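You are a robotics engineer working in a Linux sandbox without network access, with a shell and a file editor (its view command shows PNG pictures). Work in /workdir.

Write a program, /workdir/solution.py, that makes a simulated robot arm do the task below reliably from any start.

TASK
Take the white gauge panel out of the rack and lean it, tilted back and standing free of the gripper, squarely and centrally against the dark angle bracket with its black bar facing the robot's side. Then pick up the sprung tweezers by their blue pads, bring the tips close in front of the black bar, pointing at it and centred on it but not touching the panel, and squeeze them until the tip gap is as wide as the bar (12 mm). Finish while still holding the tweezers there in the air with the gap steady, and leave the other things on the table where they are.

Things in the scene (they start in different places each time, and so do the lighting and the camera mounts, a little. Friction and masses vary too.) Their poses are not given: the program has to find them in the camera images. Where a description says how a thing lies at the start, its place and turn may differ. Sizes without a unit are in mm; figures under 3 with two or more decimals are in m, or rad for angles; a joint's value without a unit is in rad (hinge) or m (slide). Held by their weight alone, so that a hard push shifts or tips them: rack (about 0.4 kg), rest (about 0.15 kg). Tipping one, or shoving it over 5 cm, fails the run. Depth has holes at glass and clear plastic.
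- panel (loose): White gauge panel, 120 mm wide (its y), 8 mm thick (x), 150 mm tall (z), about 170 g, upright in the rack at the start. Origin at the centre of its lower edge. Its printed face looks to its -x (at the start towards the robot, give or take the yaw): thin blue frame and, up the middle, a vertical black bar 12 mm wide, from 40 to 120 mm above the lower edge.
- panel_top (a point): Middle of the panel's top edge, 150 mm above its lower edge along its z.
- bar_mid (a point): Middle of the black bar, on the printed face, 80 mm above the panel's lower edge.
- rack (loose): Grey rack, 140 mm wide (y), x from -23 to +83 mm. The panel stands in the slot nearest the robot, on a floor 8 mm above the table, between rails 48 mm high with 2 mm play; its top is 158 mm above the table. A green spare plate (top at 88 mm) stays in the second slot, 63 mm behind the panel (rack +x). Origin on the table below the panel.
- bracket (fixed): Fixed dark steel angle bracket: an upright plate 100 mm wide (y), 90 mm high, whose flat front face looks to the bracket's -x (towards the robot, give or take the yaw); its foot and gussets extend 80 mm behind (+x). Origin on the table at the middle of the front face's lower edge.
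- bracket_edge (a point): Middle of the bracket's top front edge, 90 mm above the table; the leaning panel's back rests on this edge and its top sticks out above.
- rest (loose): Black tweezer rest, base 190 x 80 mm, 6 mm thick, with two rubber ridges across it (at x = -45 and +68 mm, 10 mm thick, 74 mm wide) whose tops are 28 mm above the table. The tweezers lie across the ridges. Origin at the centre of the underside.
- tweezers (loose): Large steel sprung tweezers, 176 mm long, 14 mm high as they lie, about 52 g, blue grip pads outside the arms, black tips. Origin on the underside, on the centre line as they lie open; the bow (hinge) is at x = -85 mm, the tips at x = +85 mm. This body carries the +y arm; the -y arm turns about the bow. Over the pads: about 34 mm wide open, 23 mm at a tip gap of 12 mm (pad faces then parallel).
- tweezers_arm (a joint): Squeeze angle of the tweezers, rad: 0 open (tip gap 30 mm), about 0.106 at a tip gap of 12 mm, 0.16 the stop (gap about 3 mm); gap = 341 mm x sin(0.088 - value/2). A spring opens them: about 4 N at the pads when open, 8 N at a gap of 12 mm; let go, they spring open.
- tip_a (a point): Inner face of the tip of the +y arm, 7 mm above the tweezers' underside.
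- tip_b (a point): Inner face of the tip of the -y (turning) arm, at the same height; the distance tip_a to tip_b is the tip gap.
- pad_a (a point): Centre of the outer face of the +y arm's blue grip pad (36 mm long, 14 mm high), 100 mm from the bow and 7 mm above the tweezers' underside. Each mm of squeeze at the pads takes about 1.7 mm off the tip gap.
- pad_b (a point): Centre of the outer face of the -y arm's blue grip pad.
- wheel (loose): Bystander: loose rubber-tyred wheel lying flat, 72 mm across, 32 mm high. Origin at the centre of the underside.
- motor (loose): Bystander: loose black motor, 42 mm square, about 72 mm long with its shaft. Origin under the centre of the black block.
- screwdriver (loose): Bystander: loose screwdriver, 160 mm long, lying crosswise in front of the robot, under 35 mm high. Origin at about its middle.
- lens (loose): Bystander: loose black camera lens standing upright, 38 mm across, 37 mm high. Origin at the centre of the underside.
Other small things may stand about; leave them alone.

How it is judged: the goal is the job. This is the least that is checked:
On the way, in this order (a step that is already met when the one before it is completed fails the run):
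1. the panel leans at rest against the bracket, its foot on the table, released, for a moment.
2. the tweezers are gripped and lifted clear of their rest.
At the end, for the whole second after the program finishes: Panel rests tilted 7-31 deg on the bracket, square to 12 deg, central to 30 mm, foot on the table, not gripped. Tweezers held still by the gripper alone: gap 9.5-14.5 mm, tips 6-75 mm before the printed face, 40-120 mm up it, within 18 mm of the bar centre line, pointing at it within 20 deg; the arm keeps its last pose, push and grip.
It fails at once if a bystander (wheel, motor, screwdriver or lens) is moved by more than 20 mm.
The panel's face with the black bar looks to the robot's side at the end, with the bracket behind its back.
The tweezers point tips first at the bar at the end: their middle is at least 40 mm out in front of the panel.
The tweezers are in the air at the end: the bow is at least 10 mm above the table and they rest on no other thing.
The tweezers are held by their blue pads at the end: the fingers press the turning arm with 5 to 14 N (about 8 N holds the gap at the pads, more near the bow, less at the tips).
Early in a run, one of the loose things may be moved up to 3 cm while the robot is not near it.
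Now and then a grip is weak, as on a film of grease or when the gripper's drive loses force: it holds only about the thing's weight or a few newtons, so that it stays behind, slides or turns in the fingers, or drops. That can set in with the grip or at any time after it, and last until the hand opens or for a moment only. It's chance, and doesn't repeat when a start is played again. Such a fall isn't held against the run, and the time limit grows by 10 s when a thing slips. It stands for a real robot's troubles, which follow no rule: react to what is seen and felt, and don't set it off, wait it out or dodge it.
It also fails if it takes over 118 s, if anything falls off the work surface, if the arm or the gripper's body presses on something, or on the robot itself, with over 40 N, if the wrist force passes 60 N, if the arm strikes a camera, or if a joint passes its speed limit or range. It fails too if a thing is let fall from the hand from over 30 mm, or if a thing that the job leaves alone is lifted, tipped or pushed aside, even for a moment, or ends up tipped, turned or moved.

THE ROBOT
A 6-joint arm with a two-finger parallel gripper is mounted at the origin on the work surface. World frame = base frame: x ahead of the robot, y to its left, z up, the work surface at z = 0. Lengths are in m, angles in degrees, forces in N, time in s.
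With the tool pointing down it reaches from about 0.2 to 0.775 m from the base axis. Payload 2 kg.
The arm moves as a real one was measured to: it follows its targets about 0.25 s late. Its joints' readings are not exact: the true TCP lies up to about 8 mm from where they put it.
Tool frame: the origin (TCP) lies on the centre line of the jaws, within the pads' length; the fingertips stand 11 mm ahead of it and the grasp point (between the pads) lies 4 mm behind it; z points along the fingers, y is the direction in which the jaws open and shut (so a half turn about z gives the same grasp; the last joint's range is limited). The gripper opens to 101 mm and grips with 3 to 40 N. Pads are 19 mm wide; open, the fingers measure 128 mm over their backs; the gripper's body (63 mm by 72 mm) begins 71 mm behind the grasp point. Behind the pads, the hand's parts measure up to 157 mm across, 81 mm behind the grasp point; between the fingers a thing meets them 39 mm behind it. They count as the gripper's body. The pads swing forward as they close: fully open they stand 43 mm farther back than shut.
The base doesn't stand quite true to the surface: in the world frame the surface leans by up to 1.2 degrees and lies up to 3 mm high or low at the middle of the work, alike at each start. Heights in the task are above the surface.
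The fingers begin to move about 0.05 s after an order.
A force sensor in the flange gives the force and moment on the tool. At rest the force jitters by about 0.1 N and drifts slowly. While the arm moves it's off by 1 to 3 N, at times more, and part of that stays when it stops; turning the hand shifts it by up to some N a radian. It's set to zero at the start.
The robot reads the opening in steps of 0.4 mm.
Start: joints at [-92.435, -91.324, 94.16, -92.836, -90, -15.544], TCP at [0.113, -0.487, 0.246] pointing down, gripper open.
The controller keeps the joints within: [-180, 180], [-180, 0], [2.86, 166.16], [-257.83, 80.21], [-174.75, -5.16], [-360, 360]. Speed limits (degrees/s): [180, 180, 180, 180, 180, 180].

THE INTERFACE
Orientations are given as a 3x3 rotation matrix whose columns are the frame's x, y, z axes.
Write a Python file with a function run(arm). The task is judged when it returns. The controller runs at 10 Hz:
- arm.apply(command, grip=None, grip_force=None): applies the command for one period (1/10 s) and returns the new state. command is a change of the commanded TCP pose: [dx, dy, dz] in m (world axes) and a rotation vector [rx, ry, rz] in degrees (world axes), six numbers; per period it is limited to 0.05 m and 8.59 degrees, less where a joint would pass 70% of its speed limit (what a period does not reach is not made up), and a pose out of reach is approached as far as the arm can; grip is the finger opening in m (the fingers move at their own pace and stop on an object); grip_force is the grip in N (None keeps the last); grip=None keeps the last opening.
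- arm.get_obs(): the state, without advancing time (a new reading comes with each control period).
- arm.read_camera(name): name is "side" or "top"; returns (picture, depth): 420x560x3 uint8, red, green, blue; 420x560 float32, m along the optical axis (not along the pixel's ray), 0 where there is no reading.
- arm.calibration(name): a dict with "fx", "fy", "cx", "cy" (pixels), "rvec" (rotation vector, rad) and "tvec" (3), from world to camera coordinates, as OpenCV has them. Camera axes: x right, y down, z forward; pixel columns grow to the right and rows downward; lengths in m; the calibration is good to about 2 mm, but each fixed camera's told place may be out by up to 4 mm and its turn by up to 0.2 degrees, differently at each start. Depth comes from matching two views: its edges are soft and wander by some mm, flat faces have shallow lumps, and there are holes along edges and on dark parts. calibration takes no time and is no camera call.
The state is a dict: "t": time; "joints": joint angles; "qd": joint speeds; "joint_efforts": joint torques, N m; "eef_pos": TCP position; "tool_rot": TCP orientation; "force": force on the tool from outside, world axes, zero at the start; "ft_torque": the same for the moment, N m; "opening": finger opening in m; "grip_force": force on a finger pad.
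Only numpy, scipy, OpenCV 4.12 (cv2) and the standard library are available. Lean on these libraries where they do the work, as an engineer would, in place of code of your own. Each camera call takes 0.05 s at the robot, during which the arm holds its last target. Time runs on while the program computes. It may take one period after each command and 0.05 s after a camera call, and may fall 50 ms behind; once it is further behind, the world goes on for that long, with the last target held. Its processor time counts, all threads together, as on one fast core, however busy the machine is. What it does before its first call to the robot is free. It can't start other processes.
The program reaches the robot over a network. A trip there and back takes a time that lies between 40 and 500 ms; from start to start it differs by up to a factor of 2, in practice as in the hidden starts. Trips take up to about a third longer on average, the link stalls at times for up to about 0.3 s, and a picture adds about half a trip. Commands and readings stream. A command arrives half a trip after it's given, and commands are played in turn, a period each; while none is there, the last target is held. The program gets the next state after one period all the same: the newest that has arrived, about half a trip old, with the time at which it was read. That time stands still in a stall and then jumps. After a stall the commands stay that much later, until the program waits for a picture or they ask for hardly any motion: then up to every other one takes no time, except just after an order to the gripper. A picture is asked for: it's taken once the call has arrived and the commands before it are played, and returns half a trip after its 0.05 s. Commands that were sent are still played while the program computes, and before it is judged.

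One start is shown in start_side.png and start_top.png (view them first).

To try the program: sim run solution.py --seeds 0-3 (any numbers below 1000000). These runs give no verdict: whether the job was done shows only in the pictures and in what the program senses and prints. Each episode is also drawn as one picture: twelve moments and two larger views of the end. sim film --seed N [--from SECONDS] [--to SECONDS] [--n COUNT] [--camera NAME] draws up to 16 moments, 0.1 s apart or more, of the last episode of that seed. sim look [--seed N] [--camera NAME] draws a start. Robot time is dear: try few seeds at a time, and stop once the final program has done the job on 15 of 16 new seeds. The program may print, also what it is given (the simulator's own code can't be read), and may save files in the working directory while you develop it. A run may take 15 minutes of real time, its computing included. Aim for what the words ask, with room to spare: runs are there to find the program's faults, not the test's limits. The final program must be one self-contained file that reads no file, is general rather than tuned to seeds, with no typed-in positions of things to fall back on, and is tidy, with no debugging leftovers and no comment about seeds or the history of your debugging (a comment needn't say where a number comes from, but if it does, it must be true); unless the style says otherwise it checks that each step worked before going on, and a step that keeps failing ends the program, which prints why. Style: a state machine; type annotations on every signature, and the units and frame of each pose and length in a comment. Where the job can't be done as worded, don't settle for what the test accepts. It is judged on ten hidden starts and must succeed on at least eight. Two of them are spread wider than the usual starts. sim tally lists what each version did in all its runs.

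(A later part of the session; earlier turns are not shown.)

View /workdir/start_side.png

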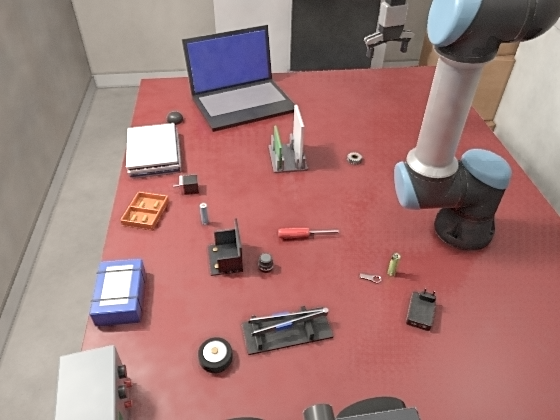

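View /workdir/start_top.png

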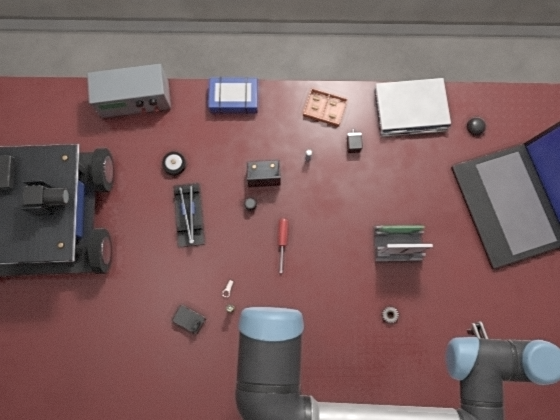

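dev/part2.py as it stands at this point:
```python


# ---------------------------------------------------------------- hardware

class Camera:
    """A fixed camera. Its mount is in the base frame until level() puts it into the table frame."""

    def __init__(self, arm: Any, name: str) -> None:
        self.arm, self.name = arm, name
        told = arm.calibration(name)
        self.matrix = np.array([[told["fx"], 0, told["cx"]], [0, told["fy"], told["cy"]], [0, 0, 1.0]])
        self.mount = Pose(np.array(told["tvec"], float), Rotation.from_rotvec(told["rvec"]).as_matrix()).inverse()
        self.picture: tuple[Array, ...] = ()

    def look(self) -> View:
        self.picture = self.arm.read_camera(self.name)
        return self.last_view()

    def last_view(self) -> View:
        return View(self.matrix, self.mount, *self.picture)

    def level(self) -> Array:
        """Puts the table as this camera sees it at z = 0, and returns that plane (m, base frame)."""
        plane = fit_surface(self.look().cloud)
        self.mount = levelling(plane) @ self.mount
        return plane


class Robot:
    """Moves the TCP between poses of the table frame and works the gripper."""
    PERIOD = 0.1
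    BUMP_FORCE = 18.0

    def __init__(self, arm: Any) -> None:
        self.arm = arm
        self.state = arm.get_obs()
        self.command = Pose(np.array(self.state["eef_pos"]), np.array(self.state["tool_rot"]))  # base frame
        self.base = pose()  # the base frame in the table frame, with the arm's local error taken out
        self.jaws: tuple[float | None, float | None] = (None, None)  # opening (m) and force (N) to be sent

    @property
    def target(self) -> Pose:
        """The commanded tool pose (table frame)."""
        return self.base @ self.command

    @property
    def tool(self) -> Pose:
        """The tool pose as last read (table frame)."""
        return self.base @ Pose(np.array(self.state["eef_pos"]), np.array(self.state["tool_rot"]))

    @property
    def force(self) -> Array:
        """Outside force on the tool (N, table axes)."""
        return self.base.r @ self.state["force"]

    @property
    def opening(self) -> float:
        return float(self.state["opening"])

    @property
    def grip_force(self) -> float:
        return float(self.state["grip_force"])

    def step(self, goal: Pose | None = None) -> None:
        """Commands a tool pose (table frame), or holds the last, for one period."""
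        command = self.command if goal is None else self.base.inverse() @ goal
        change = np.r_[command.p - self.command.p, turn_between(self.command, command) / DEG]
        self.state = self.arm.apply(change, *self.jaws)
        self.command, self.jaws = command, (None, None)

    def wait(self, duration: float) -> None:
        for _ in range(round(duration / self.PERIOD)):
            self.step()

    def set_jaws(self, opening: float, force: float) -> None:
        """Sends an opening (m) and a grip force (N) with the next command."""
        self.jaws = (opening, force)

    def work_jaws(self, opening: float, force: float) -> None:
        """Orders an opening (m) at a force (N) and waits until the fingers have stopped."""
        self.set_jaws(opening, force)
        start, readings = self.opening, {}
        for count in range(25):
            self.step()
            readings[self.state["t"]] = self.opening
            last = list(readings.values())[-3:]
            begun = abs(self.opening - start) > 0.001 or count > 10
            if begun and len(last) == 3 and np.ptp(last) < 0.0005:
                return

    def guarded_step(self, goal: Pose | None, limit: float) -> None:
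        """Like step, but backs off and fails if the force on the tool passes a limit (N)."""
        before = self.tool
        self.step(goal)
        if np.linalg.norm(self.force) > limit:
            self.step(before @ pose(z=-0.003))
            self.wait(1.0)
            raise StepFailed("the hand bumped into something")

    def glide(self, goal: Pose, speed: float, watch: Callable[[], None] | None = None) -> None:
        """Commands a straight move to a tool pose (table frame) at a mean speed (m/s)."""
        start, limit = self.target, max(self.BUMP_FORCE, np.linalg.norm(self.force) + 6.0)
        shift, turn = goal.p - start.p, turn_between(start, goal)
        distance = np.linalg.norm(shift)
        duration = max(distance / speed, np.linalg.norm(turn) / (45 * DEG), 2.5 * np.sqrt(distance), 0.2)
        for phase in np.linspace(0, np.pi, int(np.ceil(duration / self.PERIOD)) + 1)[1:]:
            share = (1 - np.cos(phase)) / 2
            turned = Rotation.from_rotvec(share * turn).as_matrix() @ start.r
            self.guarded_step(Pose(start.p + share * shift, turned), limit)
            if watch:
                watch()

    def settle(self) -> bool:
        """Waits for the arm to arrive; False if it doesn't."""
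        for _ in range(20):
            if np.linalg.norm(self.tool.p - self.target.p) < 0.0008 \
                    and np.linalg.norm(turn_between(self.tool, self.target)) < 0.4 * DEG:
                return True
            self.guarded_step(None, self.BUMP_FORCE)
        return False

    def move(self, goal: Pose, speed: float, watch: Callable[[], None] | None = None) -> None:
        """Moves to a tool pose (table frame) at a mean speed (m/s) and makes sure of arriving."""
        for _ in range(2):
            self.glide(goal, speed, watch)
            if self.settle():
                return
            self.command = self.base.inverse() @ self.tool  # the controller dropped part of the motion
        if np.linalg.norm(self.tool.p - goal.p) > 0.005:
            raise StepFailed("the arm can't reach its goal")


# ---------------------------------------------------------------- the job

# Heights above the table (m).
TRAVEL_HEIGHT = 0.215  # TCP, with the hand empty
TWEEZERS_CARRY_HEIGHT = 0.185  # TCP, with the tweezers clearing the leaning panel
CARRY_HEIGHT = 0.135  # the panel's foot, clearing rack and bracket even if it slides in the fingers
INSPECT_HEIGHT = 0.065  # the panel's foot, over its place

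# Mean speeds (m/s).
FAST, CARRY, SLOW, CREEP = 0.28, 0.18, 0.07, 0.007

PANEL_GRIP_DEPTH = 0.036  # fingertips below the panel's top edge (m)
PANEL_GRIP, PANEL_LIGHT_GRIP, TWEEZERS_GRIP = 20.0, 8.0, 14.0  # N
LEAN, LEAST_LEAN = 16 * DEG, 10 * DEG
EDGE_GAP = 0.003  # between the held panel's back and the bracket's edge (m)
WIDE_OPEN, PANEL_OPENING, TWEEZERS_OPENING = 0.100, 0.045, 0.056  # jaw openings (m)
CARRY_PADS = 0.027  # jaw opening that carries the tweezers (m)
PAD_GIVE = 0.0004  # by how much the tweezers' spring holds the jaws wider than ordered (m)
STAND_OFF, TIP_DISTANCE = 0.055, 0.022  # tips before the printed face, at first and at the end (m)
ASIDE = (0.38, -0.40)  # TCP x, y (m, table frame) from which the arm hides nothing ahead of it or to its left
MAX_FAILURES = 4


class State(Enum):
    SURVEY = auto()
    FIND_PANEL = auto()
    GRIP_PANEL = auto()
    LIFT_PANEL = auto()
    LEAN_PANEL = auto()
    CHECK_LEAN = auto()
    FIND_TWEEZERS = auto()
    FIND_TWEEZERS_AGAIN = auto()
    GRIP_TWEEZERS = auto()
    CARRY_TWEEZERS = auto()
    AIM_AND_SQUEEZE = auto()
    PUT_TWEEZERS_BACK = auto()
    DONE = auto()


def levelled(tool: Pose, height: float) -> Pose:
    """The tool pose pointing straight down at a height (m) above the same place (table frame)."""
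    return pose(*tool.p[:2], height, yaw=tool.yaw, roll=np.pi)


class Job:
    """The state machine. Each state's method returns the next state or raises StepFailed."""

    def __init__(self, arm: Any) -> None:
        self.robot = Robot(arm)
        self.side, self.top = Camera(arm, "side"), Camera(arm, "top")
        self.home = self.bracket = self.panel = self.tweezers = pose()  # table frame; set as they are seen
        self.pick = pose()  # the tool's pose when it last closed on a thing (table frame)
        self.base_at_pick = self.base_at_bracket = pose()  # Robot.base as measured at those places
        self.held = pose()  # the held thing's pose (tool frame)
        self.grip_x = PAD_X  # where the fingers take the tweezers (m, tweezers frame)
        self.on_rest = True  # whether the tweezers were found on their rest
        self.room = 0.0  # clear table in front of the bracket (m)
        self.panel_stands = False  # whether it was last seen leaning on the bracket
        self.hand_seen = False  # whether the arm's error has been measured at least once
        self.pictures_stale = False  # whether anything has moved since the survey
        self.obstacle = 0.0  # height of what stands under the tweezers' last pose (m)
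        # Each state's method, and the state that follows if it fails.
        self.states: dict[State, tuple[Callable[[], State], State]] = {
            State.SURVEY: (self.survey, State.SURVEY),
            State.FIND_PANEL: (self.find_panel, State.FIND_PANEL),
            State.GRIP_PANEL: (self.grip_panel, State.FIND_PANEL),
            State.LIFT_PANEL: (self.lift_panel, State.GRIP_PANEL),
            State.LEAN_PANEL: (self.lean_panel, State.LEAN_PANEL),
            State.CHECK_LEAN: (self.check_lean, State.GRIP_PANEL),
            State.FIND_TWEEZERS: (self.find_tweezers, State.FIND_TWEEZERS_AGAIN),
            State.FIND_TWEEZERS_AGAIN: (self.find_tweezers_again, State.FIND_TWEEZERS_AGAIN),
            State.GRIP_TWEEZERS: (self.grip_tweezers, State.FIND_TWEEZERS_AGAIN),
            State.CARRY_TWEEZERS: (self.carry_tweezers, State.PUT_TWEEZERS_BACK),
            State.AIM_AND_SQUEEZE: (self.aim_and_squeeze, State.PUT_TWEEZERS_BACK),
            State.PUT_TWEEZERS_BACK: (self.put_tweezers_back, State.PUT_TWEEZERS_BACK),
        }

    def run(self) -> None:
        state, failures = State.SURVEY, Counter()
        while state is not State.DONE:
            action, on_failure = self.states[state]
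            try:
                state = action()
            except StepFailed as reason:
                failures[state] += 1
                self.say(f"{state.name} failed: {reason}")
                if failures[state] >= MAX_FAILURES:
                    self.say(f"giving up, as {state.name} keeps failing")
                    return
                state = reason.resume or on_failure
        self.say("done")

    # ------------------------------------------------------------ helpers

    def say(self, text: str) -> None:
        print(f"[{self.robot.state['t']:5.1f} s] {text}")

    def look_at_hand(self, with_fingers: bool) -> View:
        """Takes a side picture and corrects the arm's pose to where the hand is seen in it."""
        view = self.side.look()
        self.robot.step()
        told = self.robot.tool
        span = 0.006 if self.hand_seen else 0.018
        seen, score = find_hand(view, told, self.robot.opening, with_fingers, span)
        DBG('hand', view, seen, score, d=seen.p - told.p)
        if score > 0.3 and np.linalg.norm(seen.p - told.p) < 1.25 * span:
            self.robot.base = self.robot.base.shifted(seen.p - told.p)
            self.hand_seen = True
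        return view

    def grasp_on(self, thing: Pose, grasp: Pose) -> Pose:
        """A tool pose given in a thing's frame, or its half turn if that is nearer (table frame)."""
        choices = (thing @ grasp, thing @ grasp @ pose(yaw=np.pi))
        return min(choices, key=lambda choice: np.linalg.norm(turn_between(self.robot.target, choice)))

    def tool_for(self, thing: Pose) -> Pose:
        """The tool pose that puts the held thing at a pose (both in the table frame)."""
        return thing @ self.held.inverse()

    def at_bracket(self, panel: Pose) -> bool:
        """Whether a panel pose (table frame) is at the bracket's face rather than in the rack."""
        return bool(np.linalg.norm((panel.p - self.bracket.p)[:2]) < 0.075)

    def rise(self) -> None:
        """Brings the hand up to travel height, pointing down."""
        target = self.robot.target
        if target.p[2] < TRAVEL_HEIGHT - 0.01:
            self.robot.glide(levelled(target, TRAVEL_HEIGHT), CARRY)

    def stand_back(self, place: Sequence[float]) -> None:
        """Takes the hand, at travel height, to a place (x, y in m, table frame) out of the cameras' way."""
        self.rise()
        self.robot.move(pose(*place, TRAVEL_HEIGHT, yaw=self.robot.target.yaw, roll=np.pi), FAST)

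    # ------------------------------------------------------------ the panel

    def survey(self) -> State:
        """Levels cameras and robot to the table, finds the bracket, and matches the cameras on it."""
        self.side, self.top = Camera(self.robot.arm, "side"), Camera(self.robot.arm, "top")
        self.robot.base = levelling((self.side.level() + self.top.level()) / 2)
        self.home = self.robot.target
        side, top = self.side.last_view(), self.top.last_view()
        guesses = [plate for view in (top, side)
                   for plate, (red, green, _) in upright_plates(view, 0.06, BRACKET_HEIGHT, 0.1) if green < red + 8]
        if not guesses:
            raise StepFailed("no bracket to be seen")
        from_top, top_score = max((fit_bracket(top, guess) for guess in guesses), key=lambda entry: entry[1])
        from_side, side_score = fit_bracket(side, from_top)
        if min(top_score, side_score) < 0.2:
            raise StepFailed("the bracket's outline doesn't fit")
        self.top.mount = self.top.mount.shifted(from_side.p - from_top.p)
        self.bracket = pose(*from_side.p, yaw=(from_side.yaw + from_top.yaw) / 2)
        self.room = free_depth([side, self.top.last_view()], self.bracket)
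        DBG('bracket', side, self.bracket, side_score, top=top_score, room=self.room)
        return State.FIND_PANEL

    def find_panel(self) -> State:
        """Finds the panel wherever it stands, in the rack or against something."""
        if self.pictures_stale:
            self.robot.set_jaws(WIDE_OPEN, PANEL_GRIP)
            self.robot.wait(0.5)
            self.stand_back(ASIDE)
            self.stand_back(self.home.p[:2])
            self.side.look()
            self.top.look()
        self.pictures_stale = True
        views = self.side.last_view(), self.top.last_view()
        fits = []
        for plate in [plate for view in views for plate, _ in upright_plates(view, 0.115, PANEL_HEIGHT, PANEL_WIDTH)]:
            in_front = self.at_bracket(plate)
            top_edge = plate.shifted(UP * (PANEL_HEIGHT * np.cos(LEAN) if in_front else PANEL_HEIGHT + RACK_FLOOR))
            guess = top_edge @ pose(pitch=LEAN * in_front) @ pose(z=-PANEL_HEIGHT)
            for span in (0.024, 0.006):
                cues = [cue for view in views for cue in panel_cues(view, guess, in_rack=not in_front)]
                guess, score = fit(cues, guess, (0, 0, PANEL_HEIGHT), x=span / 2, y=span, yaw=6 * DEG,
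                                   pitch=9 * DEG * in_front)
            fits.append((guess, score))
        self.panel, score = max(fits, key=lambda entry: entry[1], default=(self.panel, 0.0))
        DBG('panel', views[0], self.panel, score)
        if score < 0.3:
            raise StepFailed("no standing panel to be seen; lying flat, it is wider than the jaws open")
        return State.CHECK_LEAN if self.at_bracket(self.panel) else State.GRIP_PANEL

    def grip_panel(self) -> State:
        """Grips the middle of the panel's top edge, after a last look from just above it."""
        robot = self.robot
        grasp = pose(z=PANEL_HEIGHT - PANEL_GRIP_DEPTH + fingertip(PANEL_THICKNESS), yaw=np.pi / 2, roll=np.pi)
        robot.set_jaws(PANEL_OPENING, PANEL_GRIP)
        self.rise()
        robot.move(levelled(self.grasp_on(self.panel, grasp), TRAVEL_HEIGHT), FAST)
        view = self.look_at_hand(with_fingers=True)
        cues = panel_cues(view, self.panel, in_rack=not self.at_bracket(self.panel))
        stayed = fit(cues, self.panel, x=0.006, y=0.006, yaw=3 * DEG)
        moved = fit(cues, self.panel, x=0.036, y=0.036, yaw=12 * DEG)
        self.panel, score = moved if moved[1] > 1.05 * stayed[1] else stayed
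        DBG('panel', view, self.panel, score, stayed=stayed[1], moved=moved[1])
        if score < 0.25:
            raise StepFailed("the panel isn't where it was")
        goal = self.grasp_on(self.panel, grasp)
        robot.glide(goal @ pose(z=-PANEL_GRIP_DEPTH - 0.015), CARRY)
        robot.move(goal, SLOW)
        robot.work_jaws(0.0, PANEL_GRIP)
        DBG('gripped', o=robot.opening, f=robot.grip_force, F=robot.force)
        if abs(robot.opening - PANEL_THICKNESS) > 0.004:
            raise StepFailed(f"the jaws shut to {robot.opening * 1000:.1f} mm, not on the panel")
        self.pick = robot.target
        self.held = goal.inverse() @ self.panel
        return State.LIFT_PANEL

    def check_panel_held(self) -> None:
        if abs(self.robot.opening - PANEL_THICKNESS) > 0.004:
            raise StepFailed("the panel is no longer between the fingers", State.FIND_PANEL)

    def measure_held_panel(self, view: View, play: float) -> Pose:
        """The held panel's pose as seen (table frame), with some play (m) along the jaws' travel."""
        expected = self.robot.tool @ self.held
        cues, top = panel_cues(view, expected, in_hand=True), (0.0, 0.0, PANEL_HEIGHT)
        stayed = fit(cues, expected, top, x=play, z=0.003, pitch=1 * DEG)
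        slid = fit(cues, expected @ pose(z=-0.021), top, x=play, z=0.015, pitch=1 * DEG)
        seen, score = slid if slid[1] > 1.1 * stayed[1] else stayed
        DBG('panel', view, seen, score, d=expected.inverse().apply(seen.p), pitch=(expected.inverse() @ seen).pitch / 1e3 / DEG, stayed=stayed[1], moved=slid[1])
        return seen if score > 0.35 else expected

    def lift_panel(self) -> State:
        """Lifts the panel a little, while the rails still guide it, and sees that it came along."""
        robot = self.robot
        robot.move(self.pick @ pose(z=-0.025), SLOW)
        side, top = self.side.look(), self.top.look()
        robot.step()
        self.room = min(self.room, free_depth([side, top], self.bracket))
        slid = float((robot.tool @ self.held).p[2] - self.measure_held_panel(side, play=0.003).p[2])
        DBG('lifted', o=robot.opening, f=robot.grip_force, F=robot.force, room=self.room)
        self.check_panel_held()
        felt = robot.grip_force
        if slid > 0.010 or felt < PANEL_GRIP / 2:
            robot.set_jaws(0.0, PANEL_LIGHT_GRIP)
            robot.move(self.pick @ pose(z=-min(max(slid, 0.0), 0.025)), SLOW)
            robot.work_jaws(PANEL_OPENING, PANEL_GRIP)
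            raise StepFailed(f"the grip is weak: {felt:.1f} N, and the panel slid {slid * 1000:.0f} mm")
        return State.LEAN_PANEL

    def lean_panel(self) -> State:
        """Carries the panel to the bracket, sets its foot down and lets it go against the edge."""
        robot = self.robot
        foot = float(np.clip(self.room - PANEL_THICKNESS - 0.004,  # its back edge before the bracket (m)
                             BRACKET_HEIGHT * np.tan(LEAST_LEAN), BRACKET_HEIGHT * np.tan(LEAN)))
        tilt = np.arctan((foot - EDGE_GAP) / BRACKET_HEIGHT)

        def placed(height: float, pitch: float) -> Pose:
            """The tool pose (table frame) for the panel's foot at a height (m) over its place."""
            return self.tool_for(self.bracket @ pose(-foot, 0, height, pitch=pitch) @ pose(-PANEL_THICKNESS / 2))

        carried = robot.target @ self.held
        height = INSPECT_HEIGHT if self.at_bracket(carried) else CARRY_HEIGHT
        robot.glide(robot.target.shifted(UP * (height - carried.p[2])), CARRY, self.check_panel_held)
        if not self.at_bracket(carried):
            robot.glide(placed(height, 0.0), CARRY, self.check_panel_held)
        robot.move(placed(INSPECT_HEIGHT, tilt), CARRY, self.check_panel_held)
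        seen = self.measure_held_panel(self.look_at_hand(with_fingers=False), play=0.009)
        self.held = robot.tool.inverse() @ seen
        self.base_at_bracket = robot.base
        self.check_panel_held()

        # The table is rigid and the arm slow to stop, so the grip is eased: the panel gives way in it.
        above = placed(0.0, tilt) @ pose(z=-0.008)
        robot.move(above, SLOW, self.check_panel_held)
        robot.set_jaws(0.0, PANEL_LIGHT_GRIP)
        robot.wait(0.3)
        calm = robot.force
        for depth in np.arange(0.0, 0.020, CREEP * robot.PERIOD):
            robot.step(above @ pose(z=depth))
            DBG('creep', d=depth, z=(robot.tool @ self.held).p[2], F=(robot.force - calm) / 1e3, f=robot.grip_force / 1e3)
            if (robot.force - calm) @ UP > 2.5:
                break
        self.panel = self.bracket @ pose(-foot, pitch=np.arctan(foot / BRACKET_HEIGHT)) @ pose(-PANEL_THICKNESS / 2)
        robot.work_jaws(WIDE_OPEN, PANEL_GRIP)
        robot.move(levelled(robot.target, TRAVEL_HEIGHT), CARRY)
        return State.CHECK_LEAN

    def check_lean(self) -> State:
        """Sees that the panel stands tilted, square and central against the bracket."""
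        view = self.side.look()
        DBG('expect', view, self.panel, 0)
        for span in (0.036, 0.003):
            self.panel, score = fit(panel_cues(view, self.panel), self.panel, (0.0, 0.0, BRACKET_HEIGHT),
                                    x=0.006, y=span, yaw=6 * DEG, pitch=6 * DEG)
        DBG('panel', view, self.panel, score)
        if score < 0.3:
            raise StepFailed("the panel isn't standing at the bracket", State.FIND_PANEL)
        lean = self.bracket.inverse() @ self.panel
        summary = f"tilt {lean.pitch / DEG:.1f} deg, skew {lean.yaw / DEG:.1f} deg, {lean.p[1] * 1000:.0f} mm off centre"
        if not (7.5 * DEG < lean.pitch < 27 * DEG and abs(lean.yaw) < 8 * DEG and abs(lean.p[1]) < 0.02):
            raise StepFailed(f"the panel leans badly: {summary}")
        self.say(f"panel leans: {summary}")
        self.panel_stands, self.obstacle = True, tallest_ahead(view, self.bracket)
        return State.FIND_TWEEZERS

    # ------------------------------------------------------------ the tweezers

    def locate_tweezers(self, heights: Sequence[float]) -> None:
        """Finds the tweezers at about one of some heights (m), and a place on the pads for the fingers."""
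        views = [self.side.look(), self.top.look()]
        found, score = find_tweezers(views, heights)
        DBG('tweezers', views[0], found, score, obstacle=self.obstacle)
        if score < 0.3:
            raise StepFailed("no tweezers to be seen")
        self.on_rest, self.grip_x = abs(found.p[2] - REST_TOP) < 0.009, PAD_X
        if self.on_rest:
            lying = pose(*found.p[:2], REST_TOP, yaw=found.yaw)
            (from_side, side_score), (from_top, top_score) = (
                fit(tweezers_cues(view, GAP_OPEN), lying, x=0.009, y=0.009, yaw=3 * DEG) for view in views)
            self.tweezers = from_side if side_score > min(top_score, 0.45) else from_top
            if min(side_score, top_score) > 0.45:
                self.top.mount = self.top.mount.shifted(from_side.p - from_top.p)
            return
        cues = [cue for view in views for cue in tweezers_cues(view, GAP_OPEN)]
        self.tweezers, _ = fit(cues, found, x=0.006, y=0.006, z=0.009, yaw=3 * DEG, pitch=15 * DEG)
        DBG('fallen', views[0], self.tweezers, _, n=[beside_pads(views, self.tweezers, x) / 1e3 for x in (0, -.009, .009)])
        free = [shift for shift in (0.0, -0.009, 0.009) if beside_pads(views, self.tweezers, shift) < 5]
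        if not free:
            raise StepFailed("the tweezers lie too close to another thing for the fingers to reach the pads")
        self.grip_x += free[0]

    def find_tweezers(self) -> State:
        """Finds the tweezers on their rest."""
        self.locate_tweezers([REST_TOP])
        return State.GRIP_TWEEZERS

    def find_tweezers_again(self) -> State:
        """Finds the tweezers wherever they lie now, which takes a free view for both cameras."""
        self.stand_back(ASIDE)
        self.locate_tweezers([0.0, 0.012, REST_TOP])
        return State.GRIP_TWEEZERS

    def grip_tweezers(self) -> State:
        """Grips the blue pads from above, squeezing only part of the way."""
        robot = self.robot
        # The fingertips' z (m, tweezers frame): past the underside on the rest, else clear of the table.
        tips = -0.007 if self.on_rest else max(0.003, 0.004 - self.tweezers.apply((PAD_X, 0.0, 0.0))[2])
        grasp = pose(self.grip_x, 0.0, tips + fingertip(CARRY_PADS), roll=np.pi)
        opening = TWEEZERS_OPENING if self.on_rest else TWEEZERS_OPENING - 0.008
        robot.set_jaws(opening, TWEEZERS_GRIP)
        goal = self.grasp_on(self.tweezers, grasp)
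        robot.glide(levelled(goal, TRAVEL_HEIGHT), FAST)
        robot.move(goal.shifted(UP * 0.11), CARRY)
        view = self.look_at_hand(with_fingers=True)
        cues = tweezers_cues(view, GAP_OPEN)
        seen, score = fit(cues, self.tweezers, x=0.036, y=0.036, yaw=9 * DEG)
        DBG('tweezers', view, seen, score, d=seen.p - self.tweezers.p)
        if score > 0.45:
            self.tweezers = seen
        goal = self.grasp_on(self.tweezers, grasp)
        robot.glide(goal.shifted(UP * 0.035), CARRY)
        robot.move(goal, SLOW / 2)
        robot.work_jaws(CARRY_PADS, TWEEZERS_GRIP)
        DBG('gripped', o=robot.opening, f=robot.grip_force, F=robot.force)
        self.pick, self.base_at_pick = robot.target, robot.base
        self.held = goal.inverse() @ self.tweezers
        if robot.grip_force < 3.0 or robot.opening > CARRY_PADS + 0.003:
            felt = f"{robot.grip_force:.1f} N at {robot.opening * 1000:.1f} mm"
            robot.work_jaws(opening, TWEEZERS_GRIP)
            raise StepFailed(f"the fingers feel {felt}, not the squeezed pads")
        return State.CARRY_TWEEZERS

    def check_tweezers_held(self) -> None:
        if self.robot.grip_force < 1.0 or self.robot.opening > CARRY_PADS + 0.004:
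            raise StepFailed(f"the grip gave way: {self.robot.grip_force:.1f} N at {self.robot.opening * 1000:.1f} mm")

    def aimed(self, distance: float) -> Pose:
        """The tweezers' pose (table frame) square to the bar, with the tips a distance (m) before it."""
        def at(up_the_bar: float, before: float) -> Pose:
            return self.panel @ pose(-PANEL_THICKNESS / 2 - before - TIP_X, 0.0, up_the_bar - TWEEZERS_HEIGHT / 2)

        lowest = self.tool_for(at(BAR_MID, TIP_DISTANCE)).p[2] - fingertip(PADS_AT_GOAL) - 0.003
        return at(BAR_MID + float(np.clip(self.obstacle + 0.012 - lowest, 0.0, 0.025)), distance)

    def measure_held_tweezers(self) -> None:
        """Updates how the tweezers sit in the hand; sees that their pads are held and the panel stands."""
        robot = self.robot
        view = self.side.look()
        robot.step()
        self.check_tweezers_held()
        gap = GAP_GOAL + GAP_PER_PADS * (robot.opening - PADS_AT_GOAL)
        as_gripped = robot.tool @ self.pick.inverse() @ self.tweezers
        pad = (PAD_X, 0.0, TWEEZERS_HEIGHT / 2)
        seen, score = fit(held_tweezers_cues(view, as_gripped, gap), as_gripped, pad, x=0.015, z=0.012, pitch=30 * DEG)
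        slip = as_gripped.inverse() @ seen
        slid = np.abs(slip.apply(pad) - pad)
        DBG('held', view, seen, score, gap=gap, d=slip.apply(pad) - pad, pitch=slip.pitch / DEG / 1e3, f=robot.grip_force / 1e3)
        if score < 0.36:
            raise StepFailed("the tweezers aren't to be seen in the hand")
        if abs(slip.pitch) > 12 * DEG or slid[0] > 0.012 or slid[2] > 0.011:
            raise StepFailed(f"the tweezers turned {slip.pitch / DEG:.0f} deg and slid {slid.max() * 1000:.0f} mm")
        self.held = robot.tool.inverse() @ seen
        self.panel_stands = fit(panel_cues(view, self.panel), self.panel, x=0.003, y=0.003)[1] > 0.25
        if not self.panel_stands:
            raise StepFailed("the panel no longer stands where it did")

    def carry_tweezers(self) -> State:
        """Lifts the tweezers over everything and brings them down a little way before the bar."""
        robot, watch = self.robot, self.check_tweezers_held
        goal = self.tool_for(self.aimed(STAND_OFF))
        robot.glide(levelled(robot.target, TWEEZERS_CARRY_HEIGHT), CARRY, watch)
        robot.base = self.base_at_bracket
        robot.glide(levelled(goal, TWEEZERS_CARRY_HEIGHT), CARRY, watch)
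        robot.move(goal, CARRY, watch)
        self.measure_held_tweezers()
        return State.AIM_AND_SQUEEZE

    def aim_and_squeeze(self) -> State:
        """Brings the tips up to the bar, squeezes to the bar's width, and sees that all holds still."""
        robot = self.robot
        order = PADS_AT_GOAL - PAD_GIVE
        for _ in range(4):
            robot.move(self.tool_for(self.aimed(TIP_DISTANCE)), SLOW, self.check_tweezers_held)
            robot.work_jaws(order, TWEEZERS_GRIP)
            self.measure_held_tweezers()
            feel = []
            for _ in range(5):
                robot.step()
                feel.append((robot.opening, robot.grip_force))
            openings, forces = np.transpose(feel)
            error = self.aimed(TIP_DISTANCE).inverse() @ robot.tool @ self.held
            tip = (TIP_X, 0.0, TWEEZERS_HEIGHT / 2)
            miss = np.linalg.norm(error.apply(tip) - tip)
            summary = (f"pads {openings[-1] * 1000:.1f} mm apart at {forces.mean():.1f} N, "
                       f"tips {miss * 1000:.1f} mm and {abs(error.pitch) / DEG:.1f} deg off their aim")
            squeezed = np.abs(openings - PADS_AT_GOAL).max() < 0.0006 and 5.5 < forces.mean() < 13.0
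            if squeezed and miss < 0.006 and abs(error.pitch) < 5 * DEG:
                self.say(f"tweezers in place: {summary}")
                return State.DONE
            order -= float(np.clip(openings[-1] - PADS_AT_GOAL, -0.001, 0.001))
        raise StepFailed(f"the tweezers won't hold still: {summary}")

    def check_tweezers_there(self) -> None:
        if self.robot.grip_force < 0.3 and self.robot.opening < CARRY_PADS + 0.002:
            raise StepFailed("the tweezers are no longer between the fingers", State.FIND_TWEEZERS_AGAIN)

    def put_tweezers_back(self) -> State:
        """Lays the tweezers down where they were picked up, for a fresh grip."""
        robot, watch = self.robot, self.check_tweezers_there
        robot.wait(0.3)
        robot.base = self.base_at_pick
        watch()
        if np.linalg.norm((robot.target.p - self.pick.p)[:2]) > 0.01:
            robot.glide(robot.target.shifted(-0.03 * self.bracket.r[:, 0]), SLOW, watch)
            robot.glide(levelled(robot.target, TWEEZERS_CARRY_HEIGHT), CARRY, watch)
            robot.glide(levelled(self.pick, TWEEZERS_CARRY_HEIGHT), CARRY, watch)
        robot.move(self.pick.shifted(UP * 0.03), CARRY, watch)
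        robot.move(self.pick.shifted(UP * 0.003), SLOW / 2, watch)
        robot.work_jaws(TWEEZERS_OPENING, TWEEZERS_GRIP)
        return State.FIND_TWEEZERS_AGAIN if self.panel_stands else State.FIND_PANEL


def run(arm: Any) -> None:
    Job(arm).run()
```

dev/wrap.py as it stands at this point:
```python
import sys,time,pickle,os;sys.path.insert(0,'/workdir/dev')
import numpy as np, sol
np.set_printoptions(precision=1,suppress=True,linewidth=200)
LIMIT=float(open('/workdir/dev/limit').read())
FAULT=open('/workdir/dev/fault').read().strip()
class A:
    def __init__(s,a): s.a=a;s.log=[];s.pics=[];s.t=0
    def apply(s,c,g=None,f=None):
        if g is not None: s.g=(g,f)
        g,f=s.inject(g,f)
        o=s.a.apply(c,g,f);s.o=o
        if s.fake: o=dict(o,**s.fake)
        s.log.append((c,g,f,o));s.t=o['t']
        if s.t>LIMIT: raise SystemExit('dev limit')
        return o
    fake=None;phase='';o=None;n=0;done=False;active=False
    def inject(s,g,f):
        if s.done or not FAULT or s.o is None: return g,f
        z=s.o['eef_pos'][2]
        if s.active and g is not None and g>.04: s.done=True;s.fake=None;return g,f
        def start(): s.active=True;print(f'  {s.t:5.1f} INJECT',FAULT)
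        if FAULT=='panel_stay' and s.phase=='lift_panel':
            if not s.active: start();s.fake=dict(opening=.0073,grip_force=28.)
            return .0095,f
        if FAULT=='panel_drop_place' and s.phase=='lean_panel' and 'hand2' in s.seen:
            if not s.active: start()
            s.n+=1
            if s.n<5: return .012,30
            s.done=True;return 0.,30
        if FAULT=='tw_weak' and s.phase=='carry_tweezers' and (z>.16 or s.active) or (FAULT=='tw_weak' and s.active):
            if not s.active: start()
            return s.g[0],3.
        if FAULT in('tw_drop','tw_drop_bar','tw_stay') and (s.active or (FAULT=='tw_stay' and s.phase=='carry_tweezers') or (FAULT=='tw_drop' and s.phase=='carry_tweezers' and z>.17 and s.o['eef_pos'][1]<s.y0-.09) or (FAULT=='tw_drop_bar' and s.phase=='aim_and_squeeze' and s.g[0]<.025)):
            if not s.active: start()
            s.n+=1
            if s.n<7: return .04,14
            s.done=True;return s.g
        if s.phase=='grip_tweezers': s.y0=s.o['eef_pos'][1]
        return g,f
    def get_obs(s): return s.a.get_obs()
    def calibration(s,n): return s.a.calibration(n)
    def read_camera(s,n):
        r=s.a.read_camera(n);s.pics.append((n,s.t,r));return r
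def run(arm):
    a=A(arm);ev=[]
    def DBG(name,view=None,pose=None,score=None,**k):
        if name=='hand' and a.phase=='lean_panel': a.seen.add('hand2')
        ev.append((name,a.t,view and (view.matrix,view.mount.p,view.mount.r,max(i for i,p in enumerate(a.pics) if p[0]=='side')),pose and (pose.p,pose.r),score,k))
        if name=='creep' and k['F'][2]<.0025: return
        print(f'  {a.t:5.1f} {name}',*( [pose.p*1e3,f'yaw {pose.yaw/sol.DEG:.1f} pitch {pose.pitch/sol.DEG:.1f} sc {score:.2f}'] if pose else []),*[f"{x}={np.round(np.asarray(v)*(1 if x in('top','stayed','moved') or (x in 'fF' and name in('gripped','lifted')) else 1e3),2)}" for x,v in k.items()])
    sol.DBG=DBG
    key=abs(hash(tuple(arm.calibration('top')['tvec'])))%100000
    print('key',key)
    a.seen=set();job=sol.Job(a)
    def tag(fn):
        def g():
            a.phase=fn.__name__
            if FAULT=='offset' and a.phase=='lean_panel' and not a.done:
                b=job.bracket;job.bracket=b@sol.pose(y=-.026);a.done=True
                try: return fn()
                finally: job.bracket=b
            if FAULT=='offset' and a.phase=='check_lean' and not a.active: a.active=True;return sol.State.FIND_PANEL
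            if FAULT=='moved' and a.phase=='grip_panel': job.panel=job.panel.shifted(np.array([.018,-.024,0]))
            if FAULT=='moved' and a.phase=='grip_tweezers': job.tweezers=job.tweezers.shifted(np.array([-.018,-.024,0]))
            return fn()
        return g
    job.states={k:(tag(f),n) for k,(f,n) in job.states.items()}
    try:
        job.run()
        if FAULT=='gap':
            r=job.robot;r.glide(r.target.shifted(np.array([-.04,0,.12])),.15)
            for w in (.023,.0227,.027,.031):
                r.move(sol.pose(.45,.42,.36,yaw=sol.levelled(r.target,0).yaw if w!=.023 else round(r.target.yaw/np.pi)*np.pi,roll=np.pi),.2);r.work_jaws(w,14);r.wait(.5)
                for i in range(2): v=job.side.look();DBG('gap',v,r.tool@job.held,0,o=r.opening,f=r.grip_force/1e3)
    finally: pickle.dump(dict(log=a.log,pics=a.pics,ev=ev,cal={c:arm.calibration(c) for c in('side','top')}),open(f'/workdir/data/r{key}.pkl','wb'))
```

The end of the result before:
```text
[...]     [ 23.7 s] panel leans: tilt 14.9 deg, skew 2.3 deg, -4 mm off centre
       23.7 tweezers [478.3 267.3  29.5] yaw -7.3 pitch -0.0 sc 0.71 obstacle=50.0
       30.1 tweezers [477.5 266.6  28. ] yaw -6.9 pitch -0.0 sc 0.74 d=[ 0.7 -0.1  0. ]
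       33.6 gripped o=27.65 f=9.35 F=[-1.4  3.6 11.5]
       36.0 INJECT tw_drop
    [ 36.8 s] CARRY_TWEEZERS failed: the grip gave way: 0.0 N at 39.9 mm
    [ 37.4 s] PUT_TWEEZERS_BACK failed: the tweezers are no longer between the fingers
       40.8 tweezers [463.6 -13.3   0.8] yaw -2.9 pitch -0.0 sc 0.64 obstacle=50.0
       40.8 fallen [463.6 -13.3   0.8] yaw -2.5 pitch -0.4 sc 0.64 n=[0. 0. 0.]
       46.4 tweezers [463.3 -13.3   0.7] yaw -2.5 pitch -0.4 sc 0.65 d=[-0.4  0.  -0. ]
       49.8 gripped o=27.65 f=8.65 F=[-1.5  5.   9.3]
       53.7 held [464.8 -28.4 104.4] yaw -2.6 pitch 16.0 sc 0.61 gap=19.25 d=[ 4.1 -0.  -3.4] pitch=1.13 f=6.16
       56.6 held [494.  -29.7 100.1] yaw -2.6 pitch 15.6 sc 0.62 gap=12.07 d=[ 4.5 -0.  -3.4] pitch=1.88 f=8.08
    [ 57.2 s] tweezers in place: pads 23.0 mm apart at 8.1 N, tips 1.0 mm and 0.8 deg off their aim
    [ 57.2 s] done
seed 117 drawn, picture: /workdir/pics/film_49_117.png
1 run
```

```bash
cd /workdir; python3 - <<'E'
def rep(a,b):
    global s
    assert a in s,a
    s=s.replace(a,b)
def cut(a,b,new):
    global s
    i=s.index(a);j=s.index(b,i);s=s[:i]+new+s[j:]
s=open('dev/part2.py').read()
rep("        self.room = min(self.room, free_depth([side, top], self.bracket))\n","        if not self.at_bracket(self.panel):\n            self.room = min(self.room, free_depth([side, top], self.bracket))\n")
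rep("    CARRY_TWEEZERS = auto()\n","    LIFT_TWEEZERS = auto()\n    CARRY_TWEEZERS = auto()\n")
rep("            State.CARRY_TWEEZERS: (","            State.LIFT_TWEEZERS: (self.lift_tweezers, State.PUT_TWEEZERS_BACK),\n            State.CARRY_TWEEZERS: (")
rep("        return State.CARRY_TWEEZERS\n","        return State.LIFT_TWEEZERS\n")
rep("""    def measure_held_tweezers(self) -> None:
        \"\"\"Updates how the tweezers sit in the hand; sees that their pads are held and the panel stands.\"\"\"""","""    def measure_held_tweezers(self) -> View:
        \"\"\"Takes a side picture, sees that the pads are still held, and updates how the tweezers sit.\"\"\"""")
cut("        self.panel_stands = fit(","    def aim_and_squeeze",'''        return view

    def lift_tweezers(self) -> State:
        """Lifts the tweezers clear and sees that they came along level."""
        self.robot.move(self.pick.shifted(UP * 0.07), CARRY, self.check_tweezers_held)
        self.measure_held_tweezers()
        return State.CARRY_TWEEZERS

    def carry_tweezers(self) -> State:
        """Carries the tweezers over everything to a pose above and before the bar."""
        robot, watch = self.robot, self.check_tweezers_held
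        robot.glide(levelled(robot.target, TWEEZERS_CARRY_HEIGHT), CARRY, watch)
        robot.base = self.base_at_bracket
        goal = self.tool_for(self.aimed(STAND_OFF)).shifted(UP * 0.05)
        robot.glide(levelled(goal, TWEEZERS_CARRY_HEIGHT), CARRY, watch)
        robot.move(goal, CARRY, watch)
        view = self.measure_held_tweezers()
        self.panel_stands = fit(panel_cues(view, self.panel), self.panel, x=0.003, y=0.003)[1] > 0.25
        if not self.panel_stands:
            raise StepFailed("the panel no longer stands where it did")
        return State.AIM_AND_SQUEEZE

''')
rep("""            robot.glide(levelled(self.pick, TWEEZERS_CARRY_HEIGHT), CARRY, watch)
        robot.move(self.pick.shifted(UP * 0.03), CARRY, watch)
""","""            # Down along an arc about the bow's place, so that a drooping bow is laid flat, not jammed.
            arc = [self.pick.shifted(self.tweezers.r @ [np.cos(angle) - 1, 0.0, np.sin(angle)] * (PAD_X - BOW_X))
                   for angle in np.radians([75, 50, 25])]
            for waypoint in (levelled(arc[0], TWEEZERS_CARRY_HEIGHT), *arc):
                robot.glide(waypoint, CARRY, watch)
        robot.move(self.pick.shifted(UP * 0.02), SLOW, watch)
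""")
rep("        self.held = robot.tool.inverse() @ seen\n        return view","        self.held = robot.tool.inverse() @ seen\n        return view")
open('dev/part2.py','w').write(s)
s=open('dev/wrap.py').read()
rep("            if FAULT=='moved' and a.phase=='grip_panel'","""            if FAULT in('turn','turn_far') and a.phase=='lift_tweezers' and not a.done:
                a.done=True;r=job.robot;p=job.pick;piv=job.tweezers@sol.pose(.015,0,.007)
                q=piv@sol.pose(pitch=.6)@piv.inverse()@p
                r.glide(q,.05);r.wait(.5);r.glide(q.shifted(sol.UP*.085),.1);r.glide(p.shifted(sol.UP*.085),.1)
                if FAULT=='turn_far': return sol.State.CARRY_TWEEZERS
            if FAULT=='moved' and a.phase=='grip_panel'""")
open('dev/wrap.py','w').write(s)
E
cat dev/part1.py dev/part2.py > dev/sol.py
t(){ echo $1 > dev/fault; echo "=== $1"; sim run dev/wrap.py --seeds $2 | grep -v -E 'expect|bracket \[| hand | panel \[|creep|lifted'; }
t turn 118; t turn_far 119; t "" 6,10,12,22
```

```text
=== turn
seed 118: ran (71.06 s, 0.33 s of it while the program computed)
  peaks (forces smoothed over 0.04 s; joint_speed as a share of its limit): {'wrist_N': 11.03, 'joint_speed': 0.46}
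  printed:
    key 42740
        8.6 gripped o=7.3 f=20.38 F=[-0.5 -0.4  2.7]
    [ 23.8 s] panel leans: tilt 16.0 deg, skew 0.4 deg, -1 mm off centre
       23.8 tweezers [561.2 163.4  28.4] yaw -8.4 pitch -0.0 sc 0.65 obstacle=86.46
       30.4 tweezers [561.6 163.   28. ] yaw -8.4 pitch -0.0 sc 0.71 d=[0. 0. 0.]
       34.0 gripped o=27.65 f=8.95 F=[-2.5 -0.4 10.4]
       39.3 held [571.1 161.6  90.6] yaw -8.4 pitch -30.0 sc 0.43 gap=19.25 d=[ 4.1 -0.  -0.8] pitch=-30.0 f=5.94
    [ 39.3 s] LIFT_TWEEZERS failed: the tweezers turned -30 deg and slid 4 mm
       48.0 tweezers [561.6 163.2  27.6] yaw -8.8 pitch -0.0 sc 0.66 obstacle=86.46
       54.3 tweezers [561.6 163.6  28. ] yaw -8.8 pitch -0.0 sc 0.72 d=[-0.4  0.1  0. ]
       58.0 gripped o=27.65 f=9.16 F=[-2.  -0.7 10.7]
       60.6 held [563.9 163.3  96. ] yaw -8.7 pitch -0.4 sc 0.56 gap=19.25 d=[ 2.2  0.  -1.9] pitch=-0.37 f=6.04
       65.0 held [562.  -64.2 168. ] yaw 7.2 pitch 16.4 sc 0.55 gap=19.25 d=[ 2.2  0.  -3.8] pitch=0.0 f=6.04
       68.7 held [592.6 -60.3 108.9] yaw 7.2 pitch 16.8 sc 0.51 gap=12.07 d=[ 1.5 -0.  -4.1] pitch=0.75 f=7.93
    [ 69.2 s] tweezers in place: pads 23.0 mm apart at 7.9 N, tips 1.4 mm and 0.8 deg off their aim
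    [ 69.2 s] done
seed 118 drawn, picture: /workdir/pics/film_50_118.png
1 run
=== turn_far
seed 119: ran (73.11 s, 0.3 s of it while the program computed)
  peaks (forces smoothed over 0.04 s; joint_speed as a share of its limit): {'wrist_N': 20.65, 'joint_speed': 0.52}
  printed:
    key 4696
        7.7 gripped o=7.3 f=18.39 F=[ 0.4 -1.8  1.1]
    [ 21.8 s] panel leans: tilt 15.6 deg, skew -0.0 deg, -5 mm off centre
       21.8 tweezers [481.7 347.4  25.8] yaw 23.2 pitch -0.0 sc 0.67 obstacle=50.0
       27.3 tweezers [482.7 349.   28. ] yaw 22.9 pitch -0.0 sc 0.73 d=[0.3 0.1 0. ]
       30.7 gripped o=27.65 f=9.67 F=[-3.9 -3.6 11.7]
       38.3 held [558.2  19.1 151.9] yaw 9.2 pitch -14.4 sc 0.51 gap=19.25 d=[ 1.9  0.  -0. ] pitch=-30.0 f=5.87
    [ 38.3 s] CARRY_TWEEZERS failed: the tweezers turned -30 deg and slid 2 mm
       51.6 tweezers [482.  348.1  28.4] yaw 22.9 pitch -0.0 sc 0.70 obstacle=50.0
       57.7 tweezers [482.7 348.4  28. ] yaw 22.5 pitch -0.0 sc 0.74 d=[1.  0.4 0. ]
       61.0 gripped o=27.65 f=9.67 F=[-3.9 -3.  12. ]
       63.2 held [484.  349.   98.4] yaw 22.5 pitch 0.4 sc 0.46 gap=19.25 d=[ 1.5 -0.   0.4] pitch=0.37 f=6.03
       67.8 held [551.8  18.  157.3] yaw 9.2 pitch 15.3 sc 0.60 gap=19.25 d=[ 1.1  0.  -2.6] pitch=-0.0 f=6.03
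       71.0 held [583.1  23.1 100.2] yaw 9.2 pitch 16.0 sc 0.62 gap=12.07 d=[ 0.4  0.  -4.1] pitch=0.37 f=7.88
    [ 71.5 s] tweezers in place: pads 23.0 mm apart at 7.9 N, tips 2.1 mm and 0.4 deg off their aim
    [ 71.5 s] done
seed 119 drawn, picture: /workdir/pics/film_51_119.png
1 run
=== 
seed 6: ran (42.61 s, 0.25 s of it while the program computed)
  peaks (forces smoothed over 0.04 s; joint_speed as a share of its limit): {'wrist_N': 18.86, 'joint_speed': 0.54}
  printed:
    key 68824
        7.8 gripped o=7.3 f=19.85 F=[ 0.9 -0.7  2.3]
    [ 21.2 s] panel leans: tilt 16.0 deg, skew 0.4 deg, -4 mm off centre
       21.2 tweezers [445.7 372.5  27.2] yaw 25.1 pitch -0.0 sc 0.70 obstacle=50.0
       26.7 tweezers [447.9 373.9  28. ] yaw 25.1 pitch -0.0 sc 0.75 d=[0.7 0.3 0. ]
       30.1 gripped o=27.65 f=8.72 F=[ 0.4 -3.1  9.4]
       32.3 held [448.9 374.4  96.8] yaw 25.1 pitch 0.0 sc 0.49 gap=19.25 d=[ 1.1 -0.  -1.1] pitch=0.0 f=6.1
       37.2 held [455.9  17.  160.5] yaw 8.2 pitch 16.0 sc 0.55 gap=19.25 d=[ 4.1  0.  -0.8] pitch=0.0 f=6.1
       40.5 held [483.1  20.9 102. ] yaw 8.2 pitch 16.8 sc 0.61 gap=12.07 d=[ 3.   0.  -1.1] pitch=0.75 f=8.01
    [ 41.0 s] tweezers in place: pads 23.0 mm apart at 8.0 N, tips 1.8 mm and 0.8 deg off their aim
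    [ 41.0 s] done
seed 10: ran (43.89 s, 0.32 s of it while the program computed)
  peaks (forces smoothed over 0.04 s; joint_speed as a share of its limit): {'wrist_N': 20.33, 'joint_speed': 0.51}
  printed:
    key 98277
        7.4 gripped o=7.3 f=19.46 F=[-0.5  1.1  2.8]
    [ 23.2 s] panel leans: tilt 14.9 deg, skew 0.4 deg, -1 mm off centre
       23.2 tweezers [421.8 392.5  29.5] yaw 19.6 pitch -0.0 sc 0.67 obstacle=50.0
       28.8 tweezers [422.6 392.4  28. ] yaw 19.6 pitch -0.0 sc 0.74 d=[1.4 0.5 0. ]
       32.2 gripped o=27.65 f=10.06 F=[ 0.6 -0.2 11.4]
       34.5 held [422.3 392.3  97.4] yaw 19.6 pitch -0.7 sc 0.48 gap=19.25 d=[-0.4 -0.  -0.4] pitch=-0.75 f=6.1
       38.5 held [445.6 179.1 160.2] yaw -2.5 pitch 16.8 sc 0.55 gap=19.25 d=[ 1.9 -0.   1.1] pitch=1.12 f=6.1
       41.7 held [473.7 177.8  99.9] yaw -2.5 pitch 14.9 sc 0.54 gap=12.07 d=[0.8 0.  0.4] pitch=1.12 f=8.02
    [ 42.2 s] tweezers in place: pads 23.0 mm apart at 8.0 N, tips 1.4 mm and 0.0 deg off their aim
    [ 42.2 s] done
seed 12: ran (44.03 s, 0.34 s of it while the program computed)
  peaks (forces smoothed over 0.04 s; joint_speed as a share of its limit): {'wrist_N': 19.39, 'joint_speed': 0.4}
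  printed:
    key 41496
        8.0 gripped o=7.3 f=19.86 F=[0.  0.3 2.6]
    [ 22.4 s] panel leans: tilt 15.6 deg, skew 0.4 deg, 2 mm off centre
       22.4 tweezers [556.3 131.   28.4] yaw -0.4 pitch -0.0 sc 0.65 obstacle=50.0
       28.6 tweezers [555.1 130.7  28. ] yaw -0.4 pitch -0.0 sc 0.62 d=[-0.  -0.4  0. ]
       32.3 gripped o=27.65 f=10.11 F=[-1.6 -0.3 12.8]
       34.8 held [557.7 130.6  98.7] yaw -0.4 pitch 0.0 sc 0.55 gap=19.25 d=[ 2.6 -0.   0.8] pitch=-0.0 f=6.11
       38.5 held [552.   39.1 159.4] yaw 1.4 pitch 16.8 sc 0.49 gap=19.25 d=[ 1.1  0.  -1.1] pitch=1.12 f=6.11
       41.8 held [585.7  39.9 100.9] yaw 1.4 pitch 17.1 sc 0.54 gap=12.07 d=[ 1.5 -0.  -2.2] pitch=2.62 f=7.94
    [ 42.4 s] tweezers in place: pads 23.0 mm apart at 7.9 N, tips 3.0 mm and 1.5 deg off their aim
    [ 42.4 s] done
seed 22: ran (44.33 s, 0.31 s of it while the program computed)
  peaks (forces smoothed over 0.04 s; joint_speed as a share of its limit): {'wrist_N': 20.99, 'joint_speed': 0.48}
  printed:
    key 17326
        8.0 gripped o=7.3 f=18.86 F=[-0.7  0.   2. ]
    [ 22.6 s] panel leans: tilt 11.7 deg, skew 1.5 deg, -3 mm off centre
       22.6 tweezers [456.3 253.1  32.5] yaw 24.0 pitch -0.0 sc 0.69 obstacle=50.0
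       28.3 tweezers [457.3 250.7  28. ] yaw 24.0 pitch -0.0 sc 0.72 d=[0. 0. 0.]
       31.8 gripped o=28.03 f=10.38 F=[-1.7  0.7 13.3]
       34.2 held [458.2 251.1 100.1] yaw 24.0 pitch -1.9 sc 0.48 gap=19.25 d=[ 0.8 -0.   2.6] pitch=-1.88 f=6.03
       38.6 held [459.   25.3 150.1] yaw -8.7 pitch 13.6 sc 0.54 gap=19.25 d=[ 0.  -0.   0.8] pitch=-0.0 f=6.03
       42.1 held [491.7  20.3  94.2] yaw -8.7 pitch 11.7 sc 0.52 gap=12.07 d=[-0.4  0.   0.4] pitch=-0.0 f=7.82
    [ 42.6 s] tweezers in place: pads 23.0 mm apart at 7.8 N, tips 0.6 mm and 0.0 deg off their aim
    [ 42.6 s] done
seed 6 drawn, picture: /workdir/pics/film_55_6.png
seed 10 drawn, picture: /workdir/pics/film_55_10.png
seed 12 drawn, picture: /workdir/pics/film_55_12.png
seed 22 drawn, picture: /workdir/pics/film_55_22.png
4 run
```

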